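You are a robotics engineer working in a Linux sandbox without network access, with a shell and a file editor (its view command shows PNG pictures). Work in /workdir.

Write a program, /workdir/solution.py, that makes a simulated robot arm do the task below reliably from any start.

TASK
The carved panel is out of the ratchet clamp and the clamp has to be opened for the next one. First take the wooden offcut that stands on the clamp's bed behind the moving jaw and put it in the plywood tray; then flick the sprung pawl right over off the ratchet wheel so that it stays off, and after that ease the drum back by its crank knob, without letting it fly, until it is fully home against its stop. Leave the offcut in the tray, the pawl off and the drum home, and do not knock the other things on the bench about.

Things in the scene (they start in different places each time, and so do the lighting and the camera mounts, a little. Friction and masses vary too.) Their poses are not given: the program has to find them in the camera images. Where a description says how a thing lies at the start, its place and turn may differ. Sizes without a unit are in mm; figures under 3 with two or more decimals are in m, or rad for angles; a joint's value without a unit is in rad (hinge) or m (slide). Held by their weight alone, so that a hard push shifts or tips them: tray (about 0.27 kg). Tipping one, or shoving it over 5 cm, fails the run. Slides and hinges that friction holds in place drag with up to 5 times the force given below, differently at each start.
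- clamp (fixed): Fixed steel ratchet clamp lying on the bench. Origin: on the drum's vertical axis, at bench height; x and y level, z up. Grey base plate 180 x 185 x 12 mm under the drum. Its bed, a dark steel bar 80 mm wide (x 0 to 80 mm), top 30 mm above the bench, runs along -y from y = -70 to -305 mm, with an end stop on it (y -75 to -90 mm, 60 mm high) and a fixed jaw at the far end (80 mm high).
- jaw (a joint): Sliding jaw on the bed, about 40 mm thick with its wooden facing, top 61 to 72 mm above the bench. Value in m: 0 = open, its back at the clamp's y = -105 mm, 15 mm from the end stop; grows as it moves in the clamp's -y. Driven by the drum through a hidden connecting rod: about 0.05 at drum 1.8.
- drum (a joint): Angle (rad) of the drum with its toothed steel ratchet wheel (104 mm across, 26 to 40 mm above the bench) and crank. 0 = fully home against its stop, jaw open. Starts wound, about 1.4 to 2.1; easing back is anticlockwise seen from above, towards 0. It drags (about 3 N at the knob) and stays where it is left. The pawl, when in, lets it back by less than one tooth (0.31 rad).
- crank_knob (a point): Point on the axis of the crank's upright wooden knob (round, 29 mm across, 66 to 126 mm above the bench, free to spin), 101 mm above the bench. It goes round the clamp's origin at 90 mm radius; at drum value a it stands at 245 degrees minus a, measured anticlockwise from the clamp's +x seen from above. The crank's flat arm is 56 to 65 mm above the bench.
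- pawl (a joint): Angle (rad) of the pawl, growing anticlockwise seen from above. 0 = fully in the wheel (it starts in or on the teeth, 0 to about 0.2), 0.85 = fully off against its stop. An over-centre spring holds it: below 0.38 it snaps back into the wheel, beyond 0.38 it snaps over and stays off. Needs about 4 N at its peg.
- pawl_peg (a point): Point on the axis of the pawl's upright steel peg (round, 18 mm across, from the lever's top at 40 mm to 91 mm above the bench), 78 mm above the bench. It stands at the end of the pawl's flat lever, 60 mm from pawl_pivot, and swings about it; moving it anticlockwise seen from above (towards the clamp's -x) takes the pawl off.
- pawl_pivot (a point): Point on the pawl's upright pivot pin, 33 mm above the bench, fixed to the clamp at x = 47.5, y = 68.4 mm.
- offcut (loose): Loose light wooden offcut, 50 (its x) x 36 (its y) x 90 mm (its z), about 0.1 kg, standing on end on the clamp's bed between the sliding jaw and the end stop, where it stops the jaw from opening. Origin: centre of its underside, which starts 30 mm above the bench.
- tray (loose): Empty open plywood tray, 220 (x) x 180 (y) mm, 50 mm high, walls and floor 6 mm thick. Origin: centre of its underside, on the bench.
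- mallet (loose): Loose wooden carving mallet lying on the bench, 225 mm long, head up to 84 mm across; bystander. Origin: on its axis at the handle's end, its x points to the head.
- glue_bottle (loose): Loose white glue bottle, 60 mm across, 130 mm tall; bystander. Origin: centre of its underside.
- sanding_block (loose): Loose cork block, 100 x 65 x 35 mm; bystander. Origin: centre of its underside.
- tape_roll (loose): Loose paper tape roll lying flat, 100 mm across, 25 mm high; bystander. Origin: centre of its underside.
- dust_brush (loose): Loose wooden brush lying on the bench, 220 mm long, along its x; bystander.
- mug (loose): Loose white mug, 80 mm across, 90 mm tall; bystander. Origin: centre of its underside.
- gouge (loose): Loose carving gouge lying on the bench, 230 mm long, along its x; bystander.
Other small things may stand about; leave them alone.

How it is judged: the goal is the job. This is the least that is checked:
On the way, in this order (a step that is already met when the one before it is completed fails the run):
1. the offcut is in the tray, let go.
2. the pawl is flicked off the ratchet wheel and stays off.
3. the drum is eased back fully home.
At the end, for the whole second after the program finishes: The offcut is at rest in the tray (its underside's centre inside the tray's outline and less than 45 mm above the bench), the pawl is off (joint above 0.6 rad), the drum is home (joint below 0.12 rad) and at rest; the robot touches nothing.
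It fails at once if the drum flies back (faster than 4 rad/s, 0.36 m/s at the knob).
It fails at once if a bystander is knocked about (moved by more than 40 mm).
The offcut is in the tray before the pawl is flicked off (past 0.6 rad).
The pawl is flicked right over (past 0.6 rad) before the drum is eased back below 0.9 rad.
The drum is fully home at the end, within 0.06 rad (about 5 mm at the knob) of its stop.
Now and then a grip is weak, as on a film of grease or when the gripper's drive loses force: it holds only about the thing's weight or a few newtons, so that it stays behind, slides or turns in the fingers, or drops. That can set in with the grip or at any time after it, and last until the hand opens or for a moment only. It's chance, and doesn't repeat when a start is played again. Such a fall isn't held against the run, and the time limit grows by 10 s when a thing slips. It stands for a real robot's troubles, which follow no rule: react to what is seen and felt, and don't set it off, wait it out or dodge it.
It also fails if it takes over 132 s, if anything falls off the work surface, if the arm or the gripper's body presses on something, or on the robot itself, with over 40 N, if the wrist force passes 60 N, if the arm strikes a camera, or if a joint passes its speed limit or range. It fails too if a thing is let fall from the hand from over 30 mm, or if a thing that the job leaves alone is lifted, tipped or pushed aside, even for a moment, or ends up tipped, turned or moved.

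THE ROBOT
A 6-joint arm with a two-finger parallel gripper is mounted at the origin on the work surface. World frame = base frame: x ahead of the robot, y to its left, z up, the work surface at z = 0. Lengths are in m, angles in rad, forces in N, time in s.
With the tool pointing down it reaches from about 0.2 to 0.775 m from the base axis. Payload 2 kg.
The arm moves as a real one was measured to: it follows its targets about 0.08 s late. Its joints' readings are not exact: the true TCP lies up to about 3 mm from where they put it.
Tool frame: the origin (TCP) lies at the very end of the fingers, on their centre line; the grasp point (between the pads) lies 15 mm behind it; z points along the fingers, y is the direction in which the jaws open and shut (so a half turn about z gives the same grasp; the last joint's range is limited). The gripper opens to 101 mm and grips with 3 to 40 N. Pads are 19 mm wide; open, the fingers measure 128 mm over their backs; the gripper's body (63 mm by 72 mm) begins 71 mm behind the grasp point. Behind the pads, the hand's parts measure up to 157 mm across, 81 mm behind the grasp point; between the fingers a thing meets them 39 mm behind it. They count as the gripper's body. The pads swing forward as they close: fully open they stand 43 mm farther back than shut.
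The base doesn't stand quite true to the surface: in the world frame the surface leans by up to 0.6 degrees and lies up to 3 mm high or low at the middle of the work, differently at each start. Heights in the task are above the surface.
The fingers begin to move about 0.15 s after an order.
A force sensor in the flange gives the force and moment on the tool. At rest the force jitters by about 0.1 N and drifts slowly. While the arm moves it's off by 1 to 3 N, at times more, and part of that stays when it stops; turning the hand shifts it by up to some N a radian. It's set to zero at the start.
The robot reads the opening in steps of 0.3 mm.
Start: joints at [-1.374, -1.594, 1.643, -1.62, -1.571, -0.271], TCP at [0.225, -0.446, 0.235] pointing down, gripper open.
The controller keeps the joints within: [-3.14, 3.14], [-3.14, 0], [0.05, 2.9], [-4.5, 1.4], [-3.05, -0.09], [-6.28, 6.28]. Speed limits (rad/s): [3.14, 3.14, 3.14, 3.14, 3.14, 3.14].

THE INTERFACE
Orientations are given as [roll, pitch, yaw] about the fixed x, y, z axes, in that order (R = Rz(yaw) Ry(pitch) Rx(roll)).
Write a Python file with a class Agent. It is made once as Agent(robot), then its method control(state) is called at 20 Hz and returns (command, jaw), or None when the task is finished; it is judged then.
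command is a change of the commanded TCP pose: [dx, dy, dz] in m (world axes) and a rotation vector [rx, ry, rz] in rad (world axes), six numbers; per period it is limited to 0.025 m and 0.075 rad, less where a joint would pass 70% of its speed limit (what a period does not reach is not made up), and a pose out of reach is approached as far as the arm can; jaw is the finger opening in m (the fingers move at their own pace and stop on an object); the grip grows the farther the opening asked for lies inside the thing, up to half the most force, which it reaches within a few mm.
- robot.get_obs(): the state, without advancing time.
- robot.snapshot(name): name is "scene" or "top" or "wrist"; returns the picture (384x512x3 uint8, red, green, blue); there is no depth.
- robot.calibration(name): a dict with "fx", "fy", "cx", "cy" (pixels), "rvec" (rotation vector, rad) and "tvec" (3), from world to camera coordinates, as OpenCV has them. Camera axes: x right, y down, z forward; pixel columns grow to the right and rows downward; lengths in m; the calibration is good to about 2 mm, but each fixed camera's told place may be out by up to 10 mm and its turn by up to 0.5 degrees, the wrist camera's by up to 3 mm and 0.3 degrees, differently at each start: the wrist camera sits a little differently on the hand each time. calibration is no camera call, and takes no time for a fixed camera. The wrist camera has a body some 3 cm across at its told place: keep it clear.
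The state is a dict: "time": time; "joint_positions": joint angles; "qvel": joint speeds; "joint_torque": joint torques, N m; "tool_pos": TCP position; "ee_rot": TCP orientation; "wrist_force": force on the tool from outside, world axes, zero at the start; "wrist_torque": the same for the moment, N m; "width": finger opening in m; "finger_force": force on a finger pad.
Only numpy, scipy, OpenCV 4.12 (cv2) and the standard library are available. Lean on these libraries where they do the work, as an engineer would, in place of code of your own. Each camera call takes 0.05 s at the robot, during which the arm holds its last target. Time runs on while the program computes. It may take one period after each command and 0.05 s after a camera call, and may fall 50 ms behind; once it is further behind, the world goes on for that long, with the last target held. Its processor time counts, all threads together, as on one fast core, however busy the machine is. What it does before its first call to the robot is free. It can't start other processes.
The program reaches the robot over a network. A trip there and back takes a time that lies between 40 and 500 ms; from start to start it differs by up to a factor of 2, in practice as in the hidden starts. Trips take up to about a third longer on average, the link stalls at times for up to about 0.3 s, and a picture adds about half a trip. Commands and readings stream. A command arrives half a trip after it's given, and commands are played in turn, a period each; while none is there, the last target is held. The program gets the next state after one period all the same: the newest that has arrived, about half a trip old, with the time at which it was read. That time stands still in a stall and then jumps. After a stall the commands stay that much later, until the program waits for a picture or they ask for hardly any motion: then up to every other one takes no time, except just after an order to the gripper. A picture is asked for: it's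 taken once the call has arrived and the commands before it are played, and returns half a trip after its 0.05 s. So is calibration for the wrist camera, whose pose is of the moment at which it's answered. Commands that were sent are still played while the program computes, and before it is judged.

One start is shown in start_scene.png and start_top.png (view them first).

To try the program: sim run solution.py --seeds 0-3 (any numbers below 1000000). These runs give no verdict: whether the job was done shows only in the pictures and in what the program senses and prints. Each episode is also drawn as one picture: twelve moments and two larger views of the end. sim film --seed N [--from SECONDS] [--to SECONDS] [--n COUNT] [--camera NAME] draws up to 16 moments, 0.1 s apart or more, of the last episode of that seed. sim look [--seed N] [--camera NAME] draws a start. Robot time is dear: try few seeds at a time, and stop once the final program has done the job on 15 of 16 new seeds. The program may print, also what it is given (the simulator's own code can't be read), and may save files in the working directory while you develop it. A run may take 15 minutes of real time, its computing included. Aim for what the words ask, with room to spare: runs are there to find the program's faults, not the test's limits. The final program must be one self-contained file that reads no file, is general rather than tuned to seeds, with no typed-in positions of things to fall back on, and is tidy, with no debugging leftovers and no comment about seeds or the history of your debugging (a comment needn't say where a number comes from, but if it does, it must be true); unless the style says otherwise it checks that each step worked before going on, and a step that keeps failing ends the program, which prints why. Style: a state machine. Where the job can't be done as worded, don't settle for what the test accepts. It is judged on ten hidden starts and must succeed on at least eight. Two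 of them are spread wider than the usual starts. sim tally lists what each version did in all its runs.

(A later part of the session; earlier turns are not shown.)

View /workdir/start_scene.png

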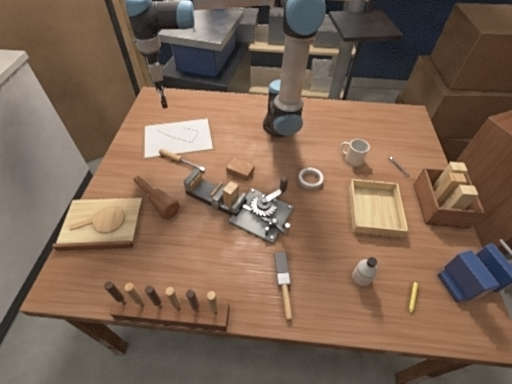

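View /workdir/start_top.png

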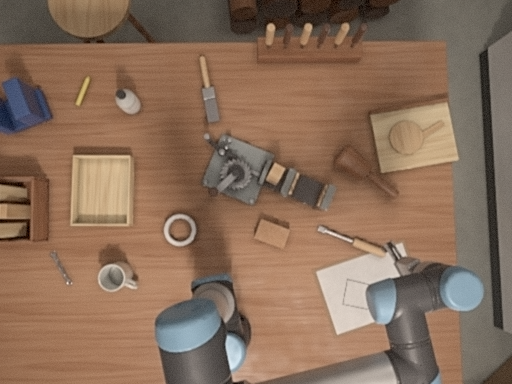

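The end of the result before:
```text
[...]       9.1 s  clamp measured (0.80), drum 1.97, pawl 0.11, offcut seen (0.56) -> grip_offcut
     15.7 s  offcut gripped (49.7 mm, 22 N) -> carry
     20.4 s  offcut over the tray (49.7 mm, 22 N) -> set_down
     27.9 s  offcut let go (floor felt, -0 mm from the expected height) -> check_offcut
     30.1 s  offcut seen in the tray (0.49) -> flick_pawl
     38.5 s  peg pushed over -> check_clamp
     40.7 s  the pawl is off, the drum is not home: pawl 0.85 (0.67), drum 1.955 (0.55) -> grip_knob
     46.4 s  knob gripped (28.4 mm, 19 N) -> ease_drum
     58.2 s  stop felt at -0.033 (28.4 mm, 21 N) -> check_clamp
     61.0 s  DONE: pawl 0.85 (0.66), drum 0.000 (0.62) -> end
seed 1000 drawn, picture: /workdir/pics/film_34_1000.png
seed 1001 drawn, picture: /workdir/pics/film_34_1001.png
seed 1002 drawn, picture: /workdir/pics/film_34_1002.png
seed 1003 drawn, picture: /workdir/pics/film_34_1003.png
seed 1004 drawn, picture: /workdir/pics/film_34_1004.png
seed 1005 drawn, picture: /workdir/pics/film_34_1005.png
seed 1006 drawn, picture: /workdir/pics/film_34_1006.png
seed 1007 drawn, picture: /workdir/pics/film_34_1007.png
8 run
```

```bash
cd /workdir; sim run solution.py --seeds 1008-1015; python3 - <<'E'
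import cv2,glob,numpy as np
for k,name in ((1000,'e1'),(1008,'e2')):
    I=[cv2.resize(cv2.imread(glob.glob(f'pics/film_*_{s}.png')[0])[675:],(1000,375),interpolation=cv2.INTER_AREA) for s in range(k,k+8)]
    cv2.imwrite(name+'.png',np.vstack([np.hstack(I[i:i+2]) for i in range(0,8,2)]))
E
```

View /workdir/e1.png

View /workdir/e2.png

```text
seed 1008: ran (55.23 s, 0.44 s of it while the program computed)
  peaks (forces smoothed over 0.04 s; joint_speed as a share of its limit): {'wrist_N': 16.36, 'joint_speed': 0.5}
  printed:
      0.0 s  clamp and tray seen (clamp 0.70, tray 0.51) -> measure_clamp
      8.4 s  clamp measured (0.82), drum 1.75, pawl 0.12, offcut seen (0.66) -> grip_offcut
     14.5 s  offcut gripped (49.7 mm, 22 N) -> carry
     19.1 s  offcut over the tray (49.4 mm, 27 N) -> set_down
     23.1 s  offcut let go (floor felt, +7 mm from the expected height) -> check_offcut
     25.1 s  offcut seen in the tray (0.41) -> flick_pawl
     33.4 s  peg pushed over -> check_clamp
     35.5 s  the pawl is off, the drum is not home: pawl 0.85 (0.64), drum 1.740 (0.63) -> grip_knob
     40.5 s  knob gripped (28.4 mm, 19 N) -> ease_drum
     50.8 s  stop felt at -0.019 (28.4 mm, 19 N) -> check_clamp
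     53.4 s  DONE: pawl 0.86 (0.64), drum -0.005 (0.58) -> end
seed 1009: ran (57.92 s, 0.71 s of it while the program computed)
  peaks (forces smoothed over 0.04 s; joint_speed as a share of its limit): {'wrist_N': 23.22, 'joint_speed': 0.55}
  printed:
      0.0 s  clamp and tray seen (clamp 0.64, tray 0.57) -> measure_clamp
      7.9 s  clamp measured (0.80), drum 1.94, pawl 0.07, offcut seen (0.72) -> grip_offcut
     14.2 s  offcut gripped (49.7 mm, 21 N) -> carry
     18.6 s  offcut over the tray (49.7 mm, 20 N) -> set_down
     23.6 s  offcut let go (floor felt, +3 mm from the expected height) -> check_offcut
     25.7 s  offcut seen in the tray (0.31) -> flick_pawl
     34.2 s  peg pushed over -> check_clamp
     36.3 s  the pawl is off, the drum is not home: pawl 0.86 (0.72), drum 1.910 (0.62) -> grip_knob
     41.6 s  knob gripped (28.4 mm, 19 N) -> ease_drum
     53.5 s  stop felt at -0.039 (28.4 mm, 19 N) -> check_clamp
     56.1 s  DONE: pawl 0.86 (0.71), drum -0.010 (0.62) -> end
seed 1010: ran (55.97 s, 0.64 s of it while the program computed)
  peaks (forces smoothed over 0.04 s; joint_speed as a share of its limit): {'wrist_N': 14.3, 'joint_speed': 0.51}
  printed:
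      0.0 s  clamp and tray seen (clamp 0.63, tray 0.63) -> measure_clamp
      8.4 s  clamp measured (0.85), drum 1.57, pawl 0.19, offcut seen (0.70) -> grip_offcut
     14.7 s  offcut gripped (49.7 mm, 22 N) -> carry
     18.9 s  offcut over the tray (49.7 mm, 22 N) -> set_down
     24.1 s  offcut let go (floor felt, +2 mm from the expected height) -> check_offcut
     26.2 s  offcut seen in the tray (0.36) -> flick_pawl
     34.7 s  peg pushed over -> check_clamp
     36.9 s  the pawl is off, the drum is not home: pawl 0.87 (0.60), drum 1.560 (0.59) -> grip_knob
     41.8 s  knob gripped (28.4 mm, 19 N) -> ease_drum
     51.5 s  stop felt at -0.019 (28.4 mm, 19 N) -> check_clamp
     54.2 s  DONE: pawl 0.88 (0.58), drum 0.020 (0.67) -> end
seed 1011: ran (61.61 s, 0.66 s of it while the program computed)
  peaks (forces smoothed over 0.04 s; joint_speed as a share of its limit): {'wrist_N': 15.25, 'joint_speed': 0.5}
  printed:
      0.0 s  clamp and tray seen (clamp 0.75, tray 0.58) -> measure_clamp
      8.9 s  clamp measured (0.83), drum 1.79, pawl 0.13, offcut seen (0.65) -> grip_offcut
     15.6 s  weak grip (50.0 mm, 2 N), gripping again
     17.5 s  offcut gripped (49.7 mm, 22 N) -> carry
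     21.8 s  offcut over the tray (49.7 mm, 22 N) -> set_down
     27.8 s  offcut let go (floor felt, +3 mm from the expected height) -> check_offcut
     29.9 s  offcut seen in the tray (0.36) -> flick_pawl
     38.1 s  peg pushed over -> check_clamp
     40.4 s  the pawl is off, the drum is not home: pawl 0.85 (0.58), drum 1.780 (0.61) -> grip_knob
     45.8 s  knob gripped (28.4 mm, 19 N) -> ease_drum
     56.9 s  stop felt at -0.028 (28.4 mm, 19 N) -> check_clamp
     59.6 s  DONE: pawl 0.85 (0.56), drum -0.005 (0.55) -> end
seed 1012: ran (58.88 s, 0.53 s of it while the program computed)
  peaks (forces smoothed over 0.04 s; joint_speed as a share of its limit): {'wrist_N': 17.79, 'joint_speed': 0.54}
  printed:
      0.0 s  clamp and tray seen (clamp 0.68, tray 0.63) -> measure_clamp
      7.9 s  clamp measured (0.85), drum 1.73, pawl 0.11, offcut seen (0.71) -> grip_offcut
     14.2 s  offcut gripped (49.7 mm, 21 N) -> carry
     18.7 s  offcut over the tray (49.7 mm, 21 N) -> set_down
     25.6 s  offcut let go (floor felt, -2 mm from the expected height) -> check_offcut
     27.7 s  offcut seen in the tray (0.48) -> flick_pawl
     36.3 s  peg pushed over -> check_clamp
     38.5 s  the pawl is off, the drum is not home: pawl 0.84 (0.60), drum 1.715 (0.61) -> grip_knob
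     43.8 s  knob gripped (28.4 mm, 19 N) -> ease_drum
     54.3 s  stop felt at -0.022 (28.4 mm, 19 N) -> check_clamp
     57.0 s  DONE: pawl 0.84 (0.60), drum 0.015 (0.60) -> end
seed 1013: ran (62.61 s, 0.47 s of it while the program computed)
  peaks (forces smoothed over 0.04 s; joint_speed as a share of its limit): {'wrist_N': 25.62, 'joint_speed': 0.52}
  printed:
      0.0 s  clamp and tray seen (clamp 0.65, tray 0.56) -> measure_clamp
      8.8 s  clamp measured (0.84), drum 1.79, pawl 0.11, offcut seen (0.71) -> grip_offcut
     15.9 s  offcut gripped (49.7 mm, 20 N) -> carry
     20.4 s  offcut over the tray (49.7 mm, 20 N) -> set_down
     26.4 s  offcut let go (floor felt, +5 mm from the expected height) -> check_offcut
     28.6 s  offcut seen in the tray (0.60) -> flick_pawl
     37.2 s  peg pushed over -> check_clamp
     39.5 s  the pawl is off, the drum is not home: pawl 0.86 (0.55), drum 1.765 (0.64) -> grip_knob
     45.2 s  knob gripped (28.4 mm, 19 N) -> ease_drum
     57.7 s  stop felt at -0.054 (28.4 mm, 20 N) -> check_clamp
     60.5 s  DONE: pawl 0.87 (0.55), drum -0.005 (0.62) -> end
seed 1014: ran (61.87 s, 0.5 s of it while the program computed)
  peaks (forces smoothed over 0.04 s; joint_speed as a share of its limit): {'wrist_N': 18.54, 'joint_speed': 0.51}
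  printed:
      0.0 s  clamp and tray seen (clamp 0.64, tray 0.71) -> measure_clamp
      8.6 s  clamp measured (0.85), drum 1.73, pawl 0.10, offcut seen (0.65) -> grip_offcut
     15.3 s  offcut gripped (49.7 mm, 22 N) -> carry
     19.8 s  offcut over the tray (49.7 mm, 22 N) -> set_down
     27.8 s  offcut let go (floor felt, -3 mm from the expected height) -> check_offcut
     29.9 s  offcut seen in the tray (0.38) -> flick_pawl
     39.0 s  peg pushed over -> check_clamp
     41.3 s  the pawl is off, the drum is not home: pawl 0.84 (0.61), drum 1.720 (0.59) -> grip_knob
     46.7 s  knob gripped (28.4 mm, 19 N) -> ease_drum
     57.3 s  stop felt at -0.022 (28.4 mm, 19 N) -> check_clamp
     59.9 s  DONE: pawl 0.85 (0.59), drum 0.000 (0.61) -> end
seed 1015: ran (58.06 s, 0.66 s of it while the program computed)
  peaks (forces smoothed over 0.04 s; joint_speed as a share of its limit): {'wrist_N': 21.71, 'joint_speed': 0.49}
  printed:
      0.0 s  clamp and tray seen (clamp 0.73, tray 0.58) -> measure_clamp
      8.3 s  clamp measured (0.84), drum 2.04, pawl 0.13, offcut seen (0.68) -> grip_offcut
     14.6 s  offcut gripped (49.7 mm, 22 N) -> carry
     18.7 s  offcut over the tray (49.7 mm, 22 N) -> set_down
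     23.6 s  offcut let go (floor felt, +4 mm from the expected height) -> check_offcut
     25.6 s  offcut seen in the tray (0.40) -> flick_pawl
     33.6 s  peg pushed over -> check_clamp
     35.7 s  the pawl is off, the drum is not home: pawl 0.89 (0.57), drum 2.015 (0.60) -> grip_knob
     41.0 s  knob gripped (28.4 mm, 20 N) -> ease_drum
     53.6 s  stop felt at -0.047 (28.4 mm, 21 N) -> check_clamp
     56.3 s  DONE: pawl 0.88 (0.55), drum 0.010 (0.56) -> end
seed 1008 drawn, picture: /workdir/pics/film_42_1008.png
seed 1009 drawn, picture: /workdir/pics/film_42_1009.png
seed 1010 drawn, picture: /workdir/pics/film_42_1010.png
seed 1011 drawn, picture: /workdir/pics/film_42_1011.png
seed 1012 drawn, picture: /workdir/pics/film_42_1012.png
seed 1013 drawn, picture: /workdir/pics/film_42_1013.png
seed 1014 drawn, picture: /workdir/pics/film_42_1014.png
seed 1015 drawn, picture: /workdir/pics/film_42_1015.png
8 run
```

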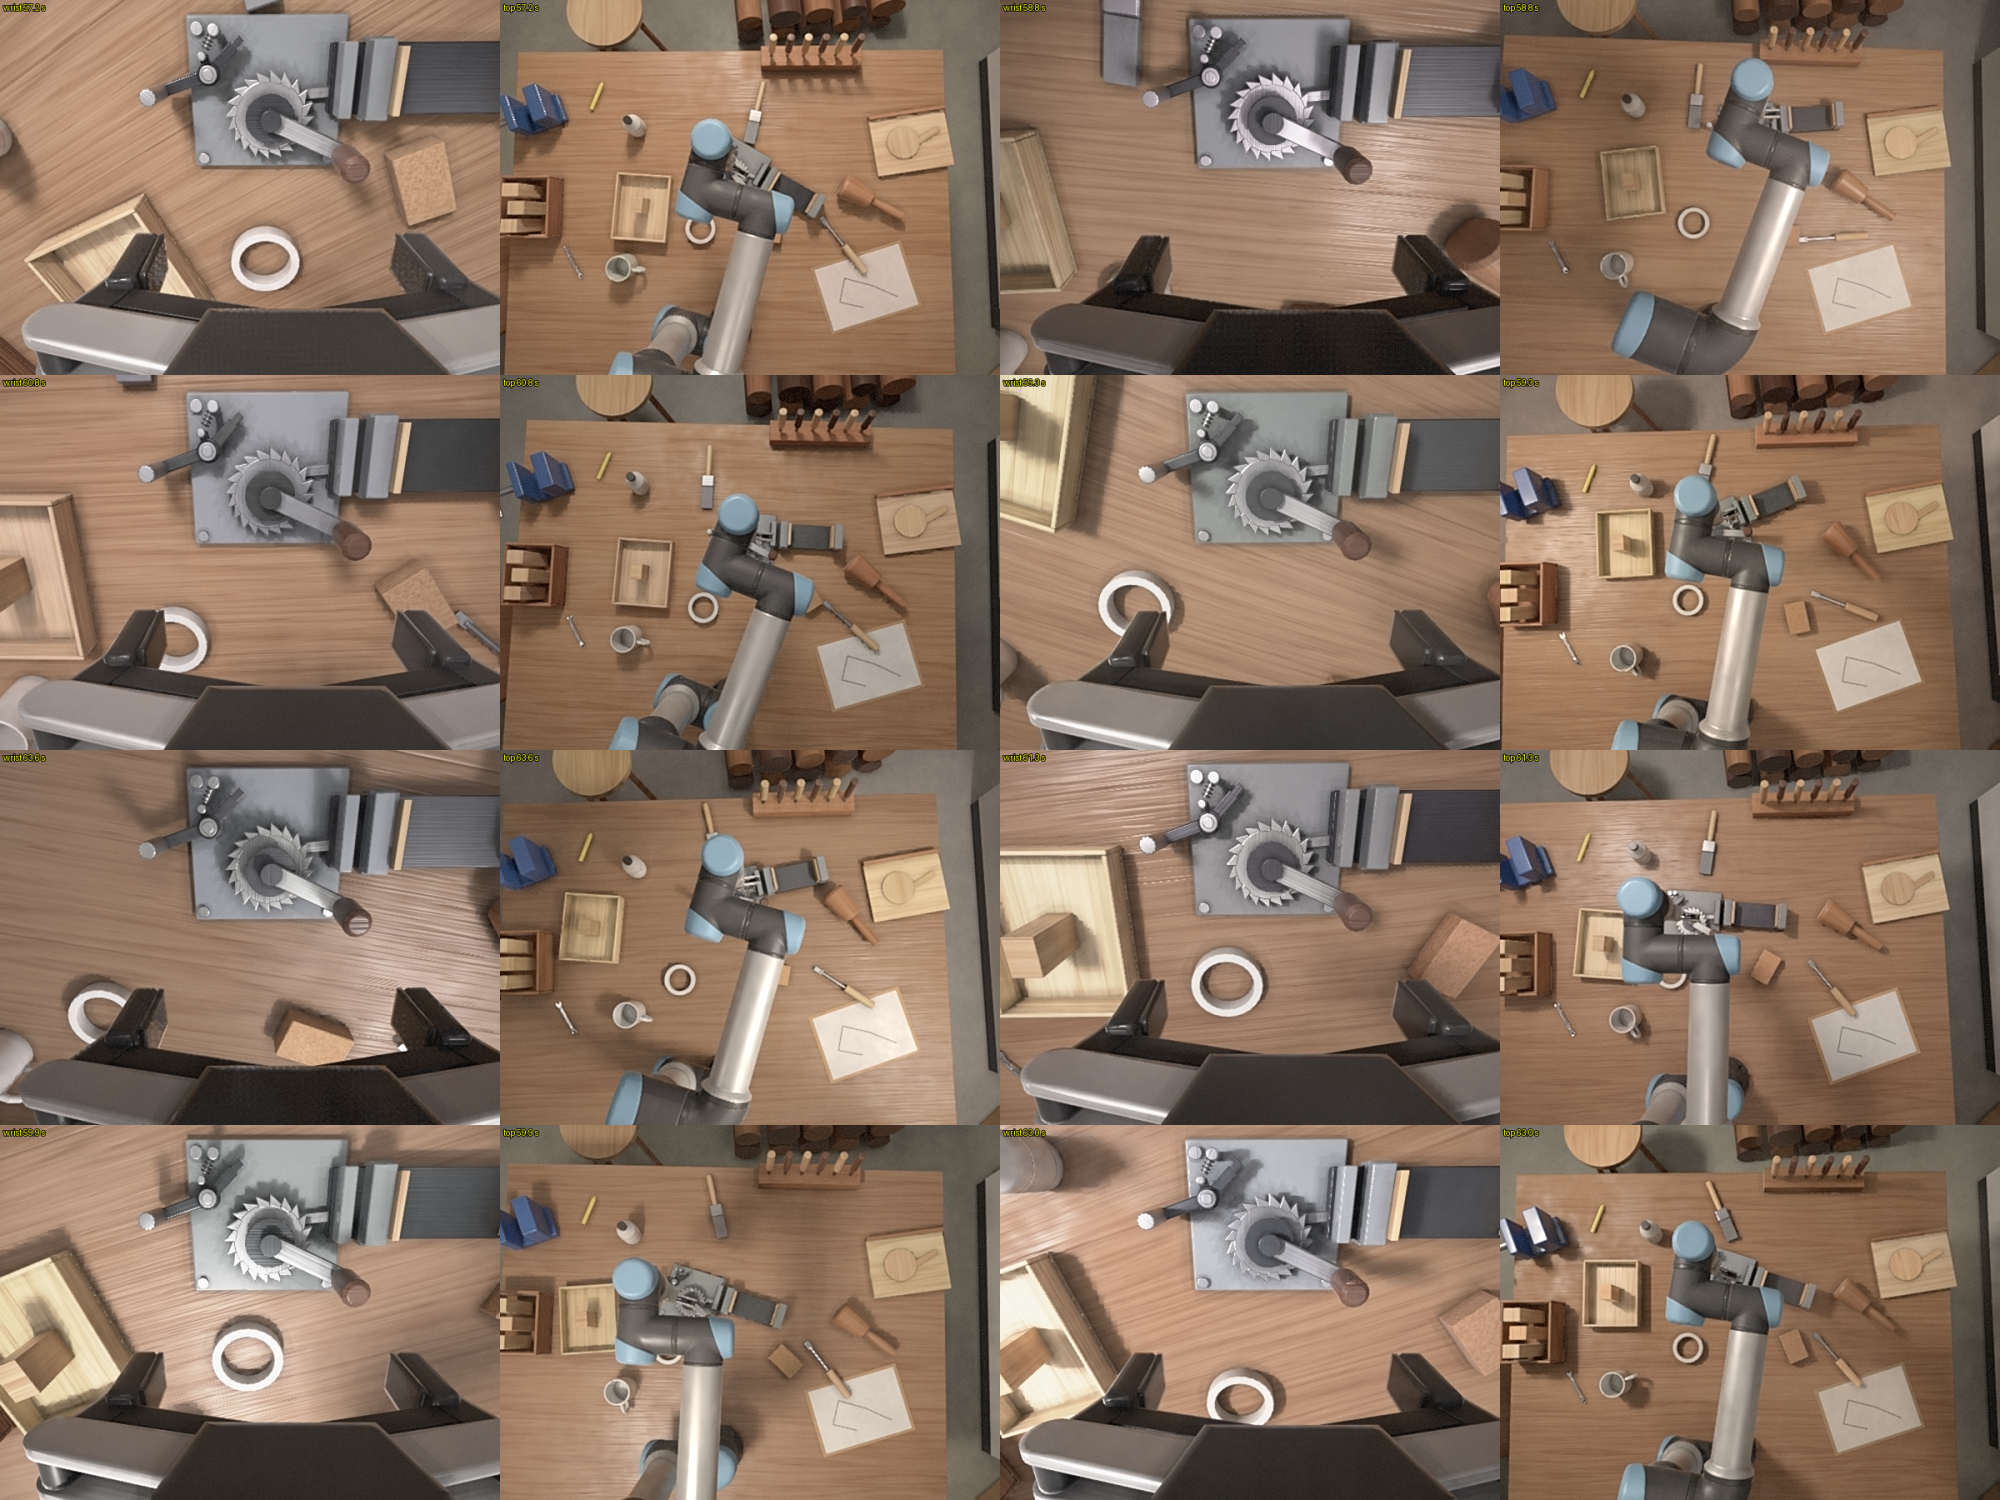

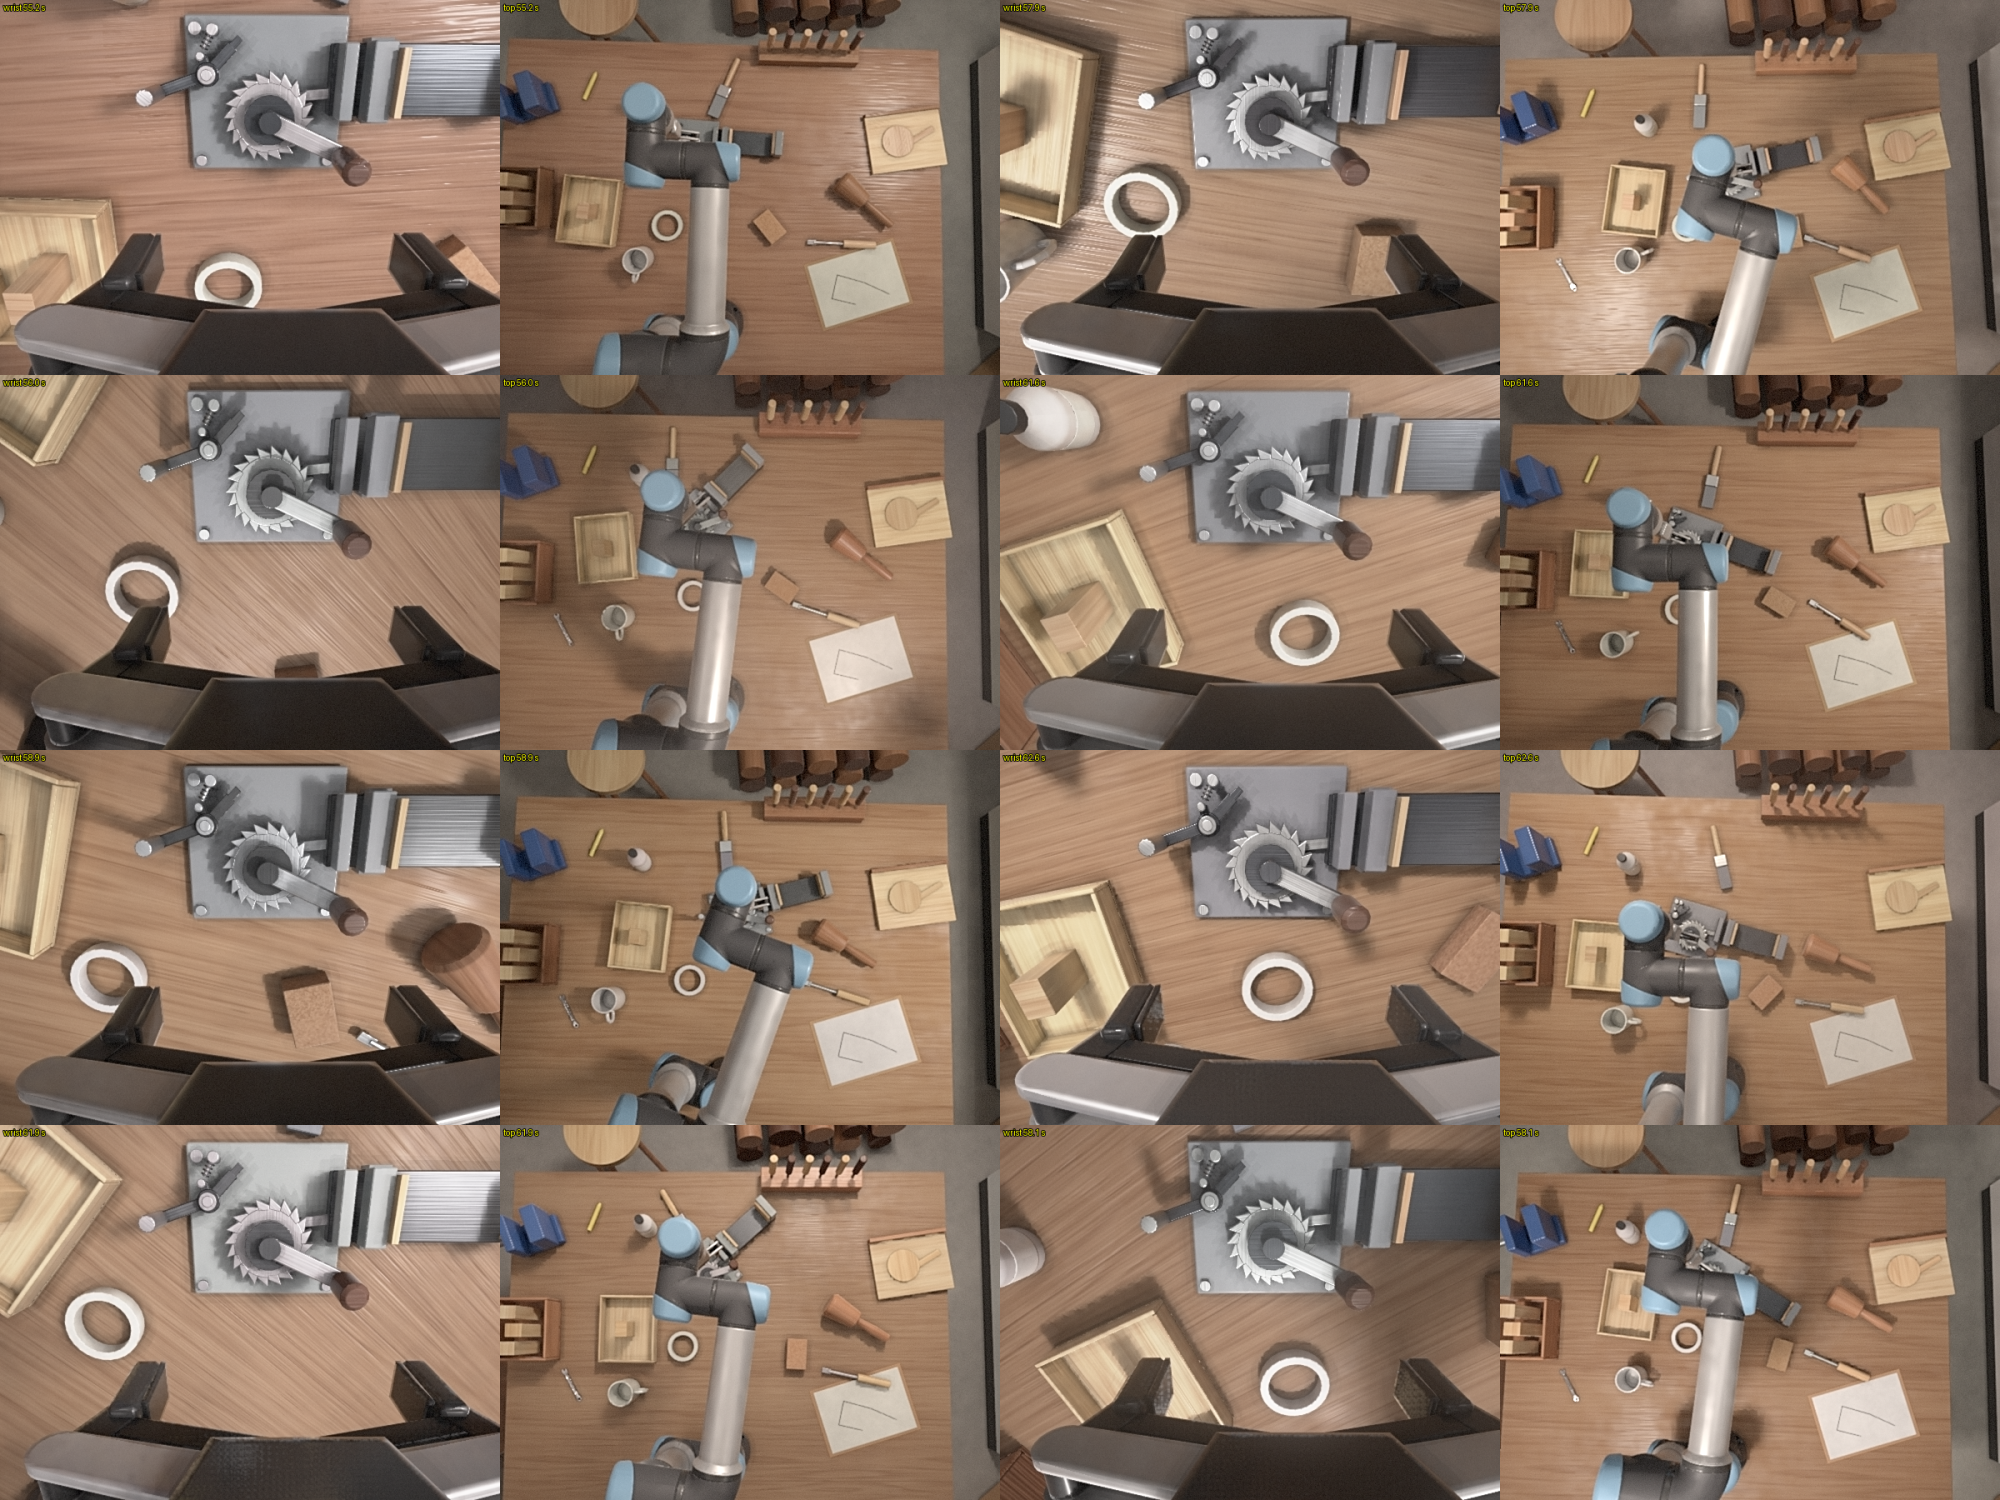

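```bash
cd /workdir; for s in $(seq 1000 1015); do sim film --seed $s --from 0 --to 130 --n 2 --camera scene; done | awk '{print $2}' > fl.txt; python3 - <<'E'
import cv2,numpy as np
I=[]
for f in open('fl.txt').read().split():
    im=cv2.imread(f); 
    if not I: print(im.shape)
    w=im.shape[1]//2 if im.shape[1]<1100 or im.shape[0]>350 else 400
    a,b=im[:,:w],im[:,w:2*w]
    I.append(cv2.resize(np.clip(128+2*(b.astype(int)-a),0,255).astype('uint8'),(500,375)))
cv2.imwrite('m.png',np.vstack([np.hstack(I[i:i+4]) for i in range(0,16,4)]))
E
sim tally | tail -30
```

View /workdir/m.png

```text
(450, 1200, 3)
version 1, probe.py: 1 runs, on seeds 0; peak wrist force 0 N, highest fall 0 mm, largest shift of a thing to be left alone 0 mm
version 2, probe.py: 3 runs, on seeds 0-2; peak wrist force 2 N, highest fall 0 mm, largest shift of a thing to be left alone 0 mm
version 3, dbg.py: 3 runs, on seeds 0-2; peak wrist force 48 N, highest fall 0 mm, largest shift of a thing to be left alone 0 mm
version 4, drop.py: 6 runs, on seeds 3-8; peak wrist force 19 N, highest fall 129 mm, largest shift of a thing to be left alone 5 mm
version 5, dbg.py: 4 runs, on seeds 24-27; peak wrist force 44 N, highest fall 0 mm, largest shift of a thing to be left alone 0 mm
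version 6, dbg.py: 4 runs, on seeds 2,24,50,58; peak wrist force 24 N, highest fall 0 mm, largest shift of a thing to be left alone 0 mm
version 7, drop.py: 1 runs, on seeds 6; peak wrist force 24 N, highest fall 130 mm, largest shift of a thing to be left alone 3 mm
version 8, drop2.py: 2 runs, on seeds 0,18; peak wrist force 23 N, highest fall 101 mm, largest shift of a thing to be left alone 0 mm
version 9, park.py: 2 runs, on seeds 7-8; peak wrist force 24 N, highest fall 0 mm, largest shift of a thing to be left alone 0 mm
version 10, solution.py as it stands: 16 runs, on seeds 1000-1015; peak wrist force 26 N, highest fall 0 mm, largest shift of a thing to be left alone 0 mm
```

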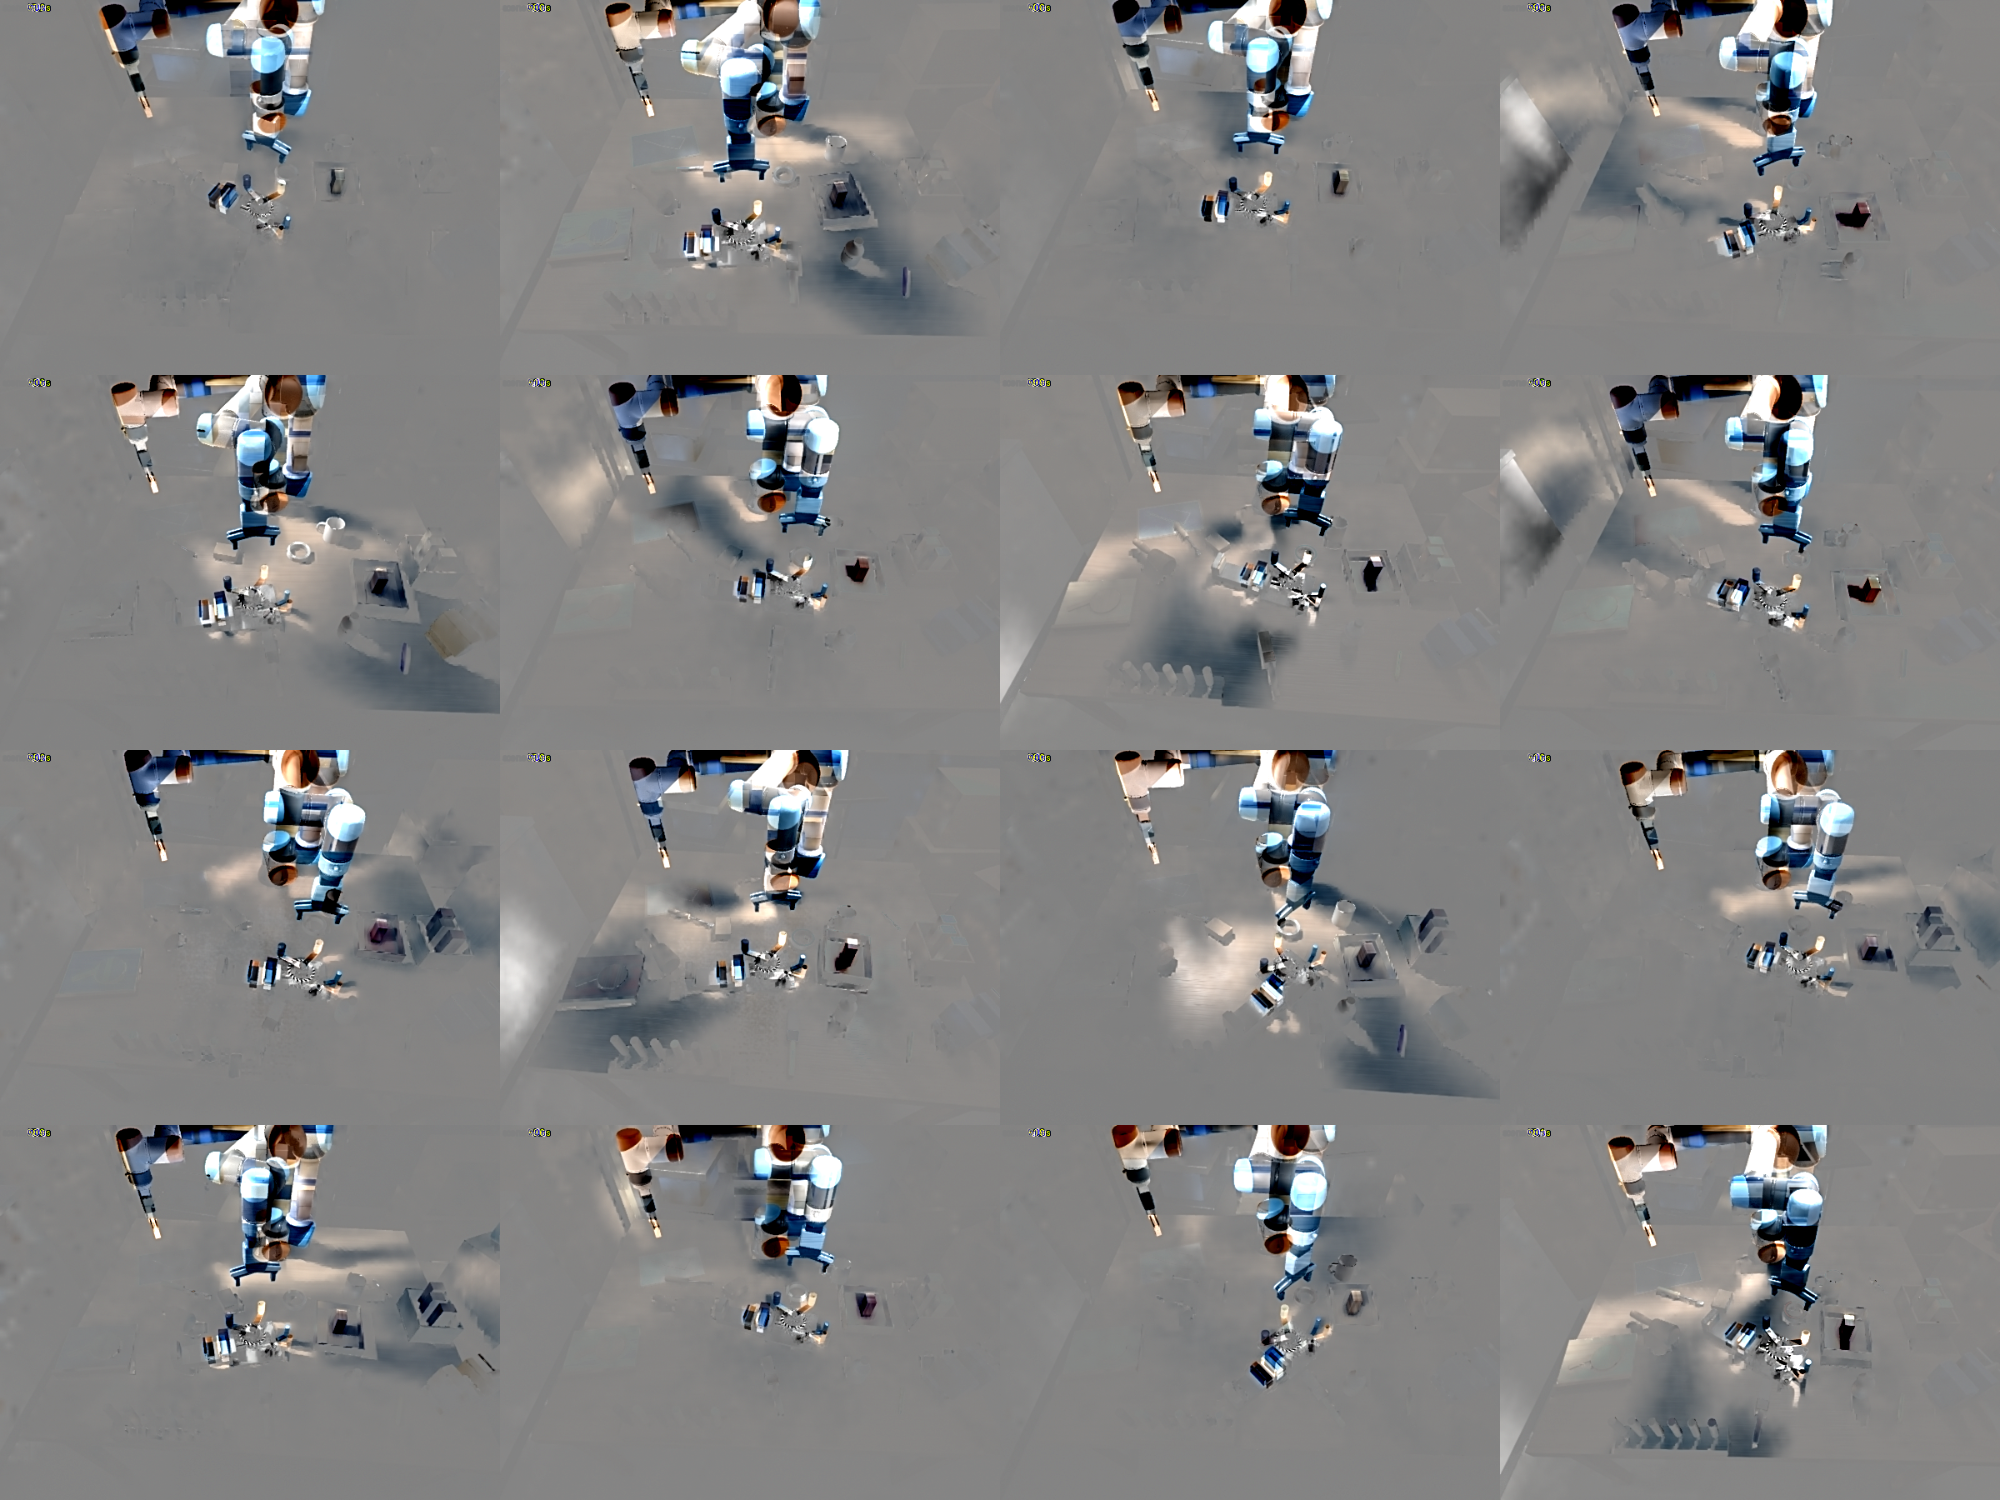

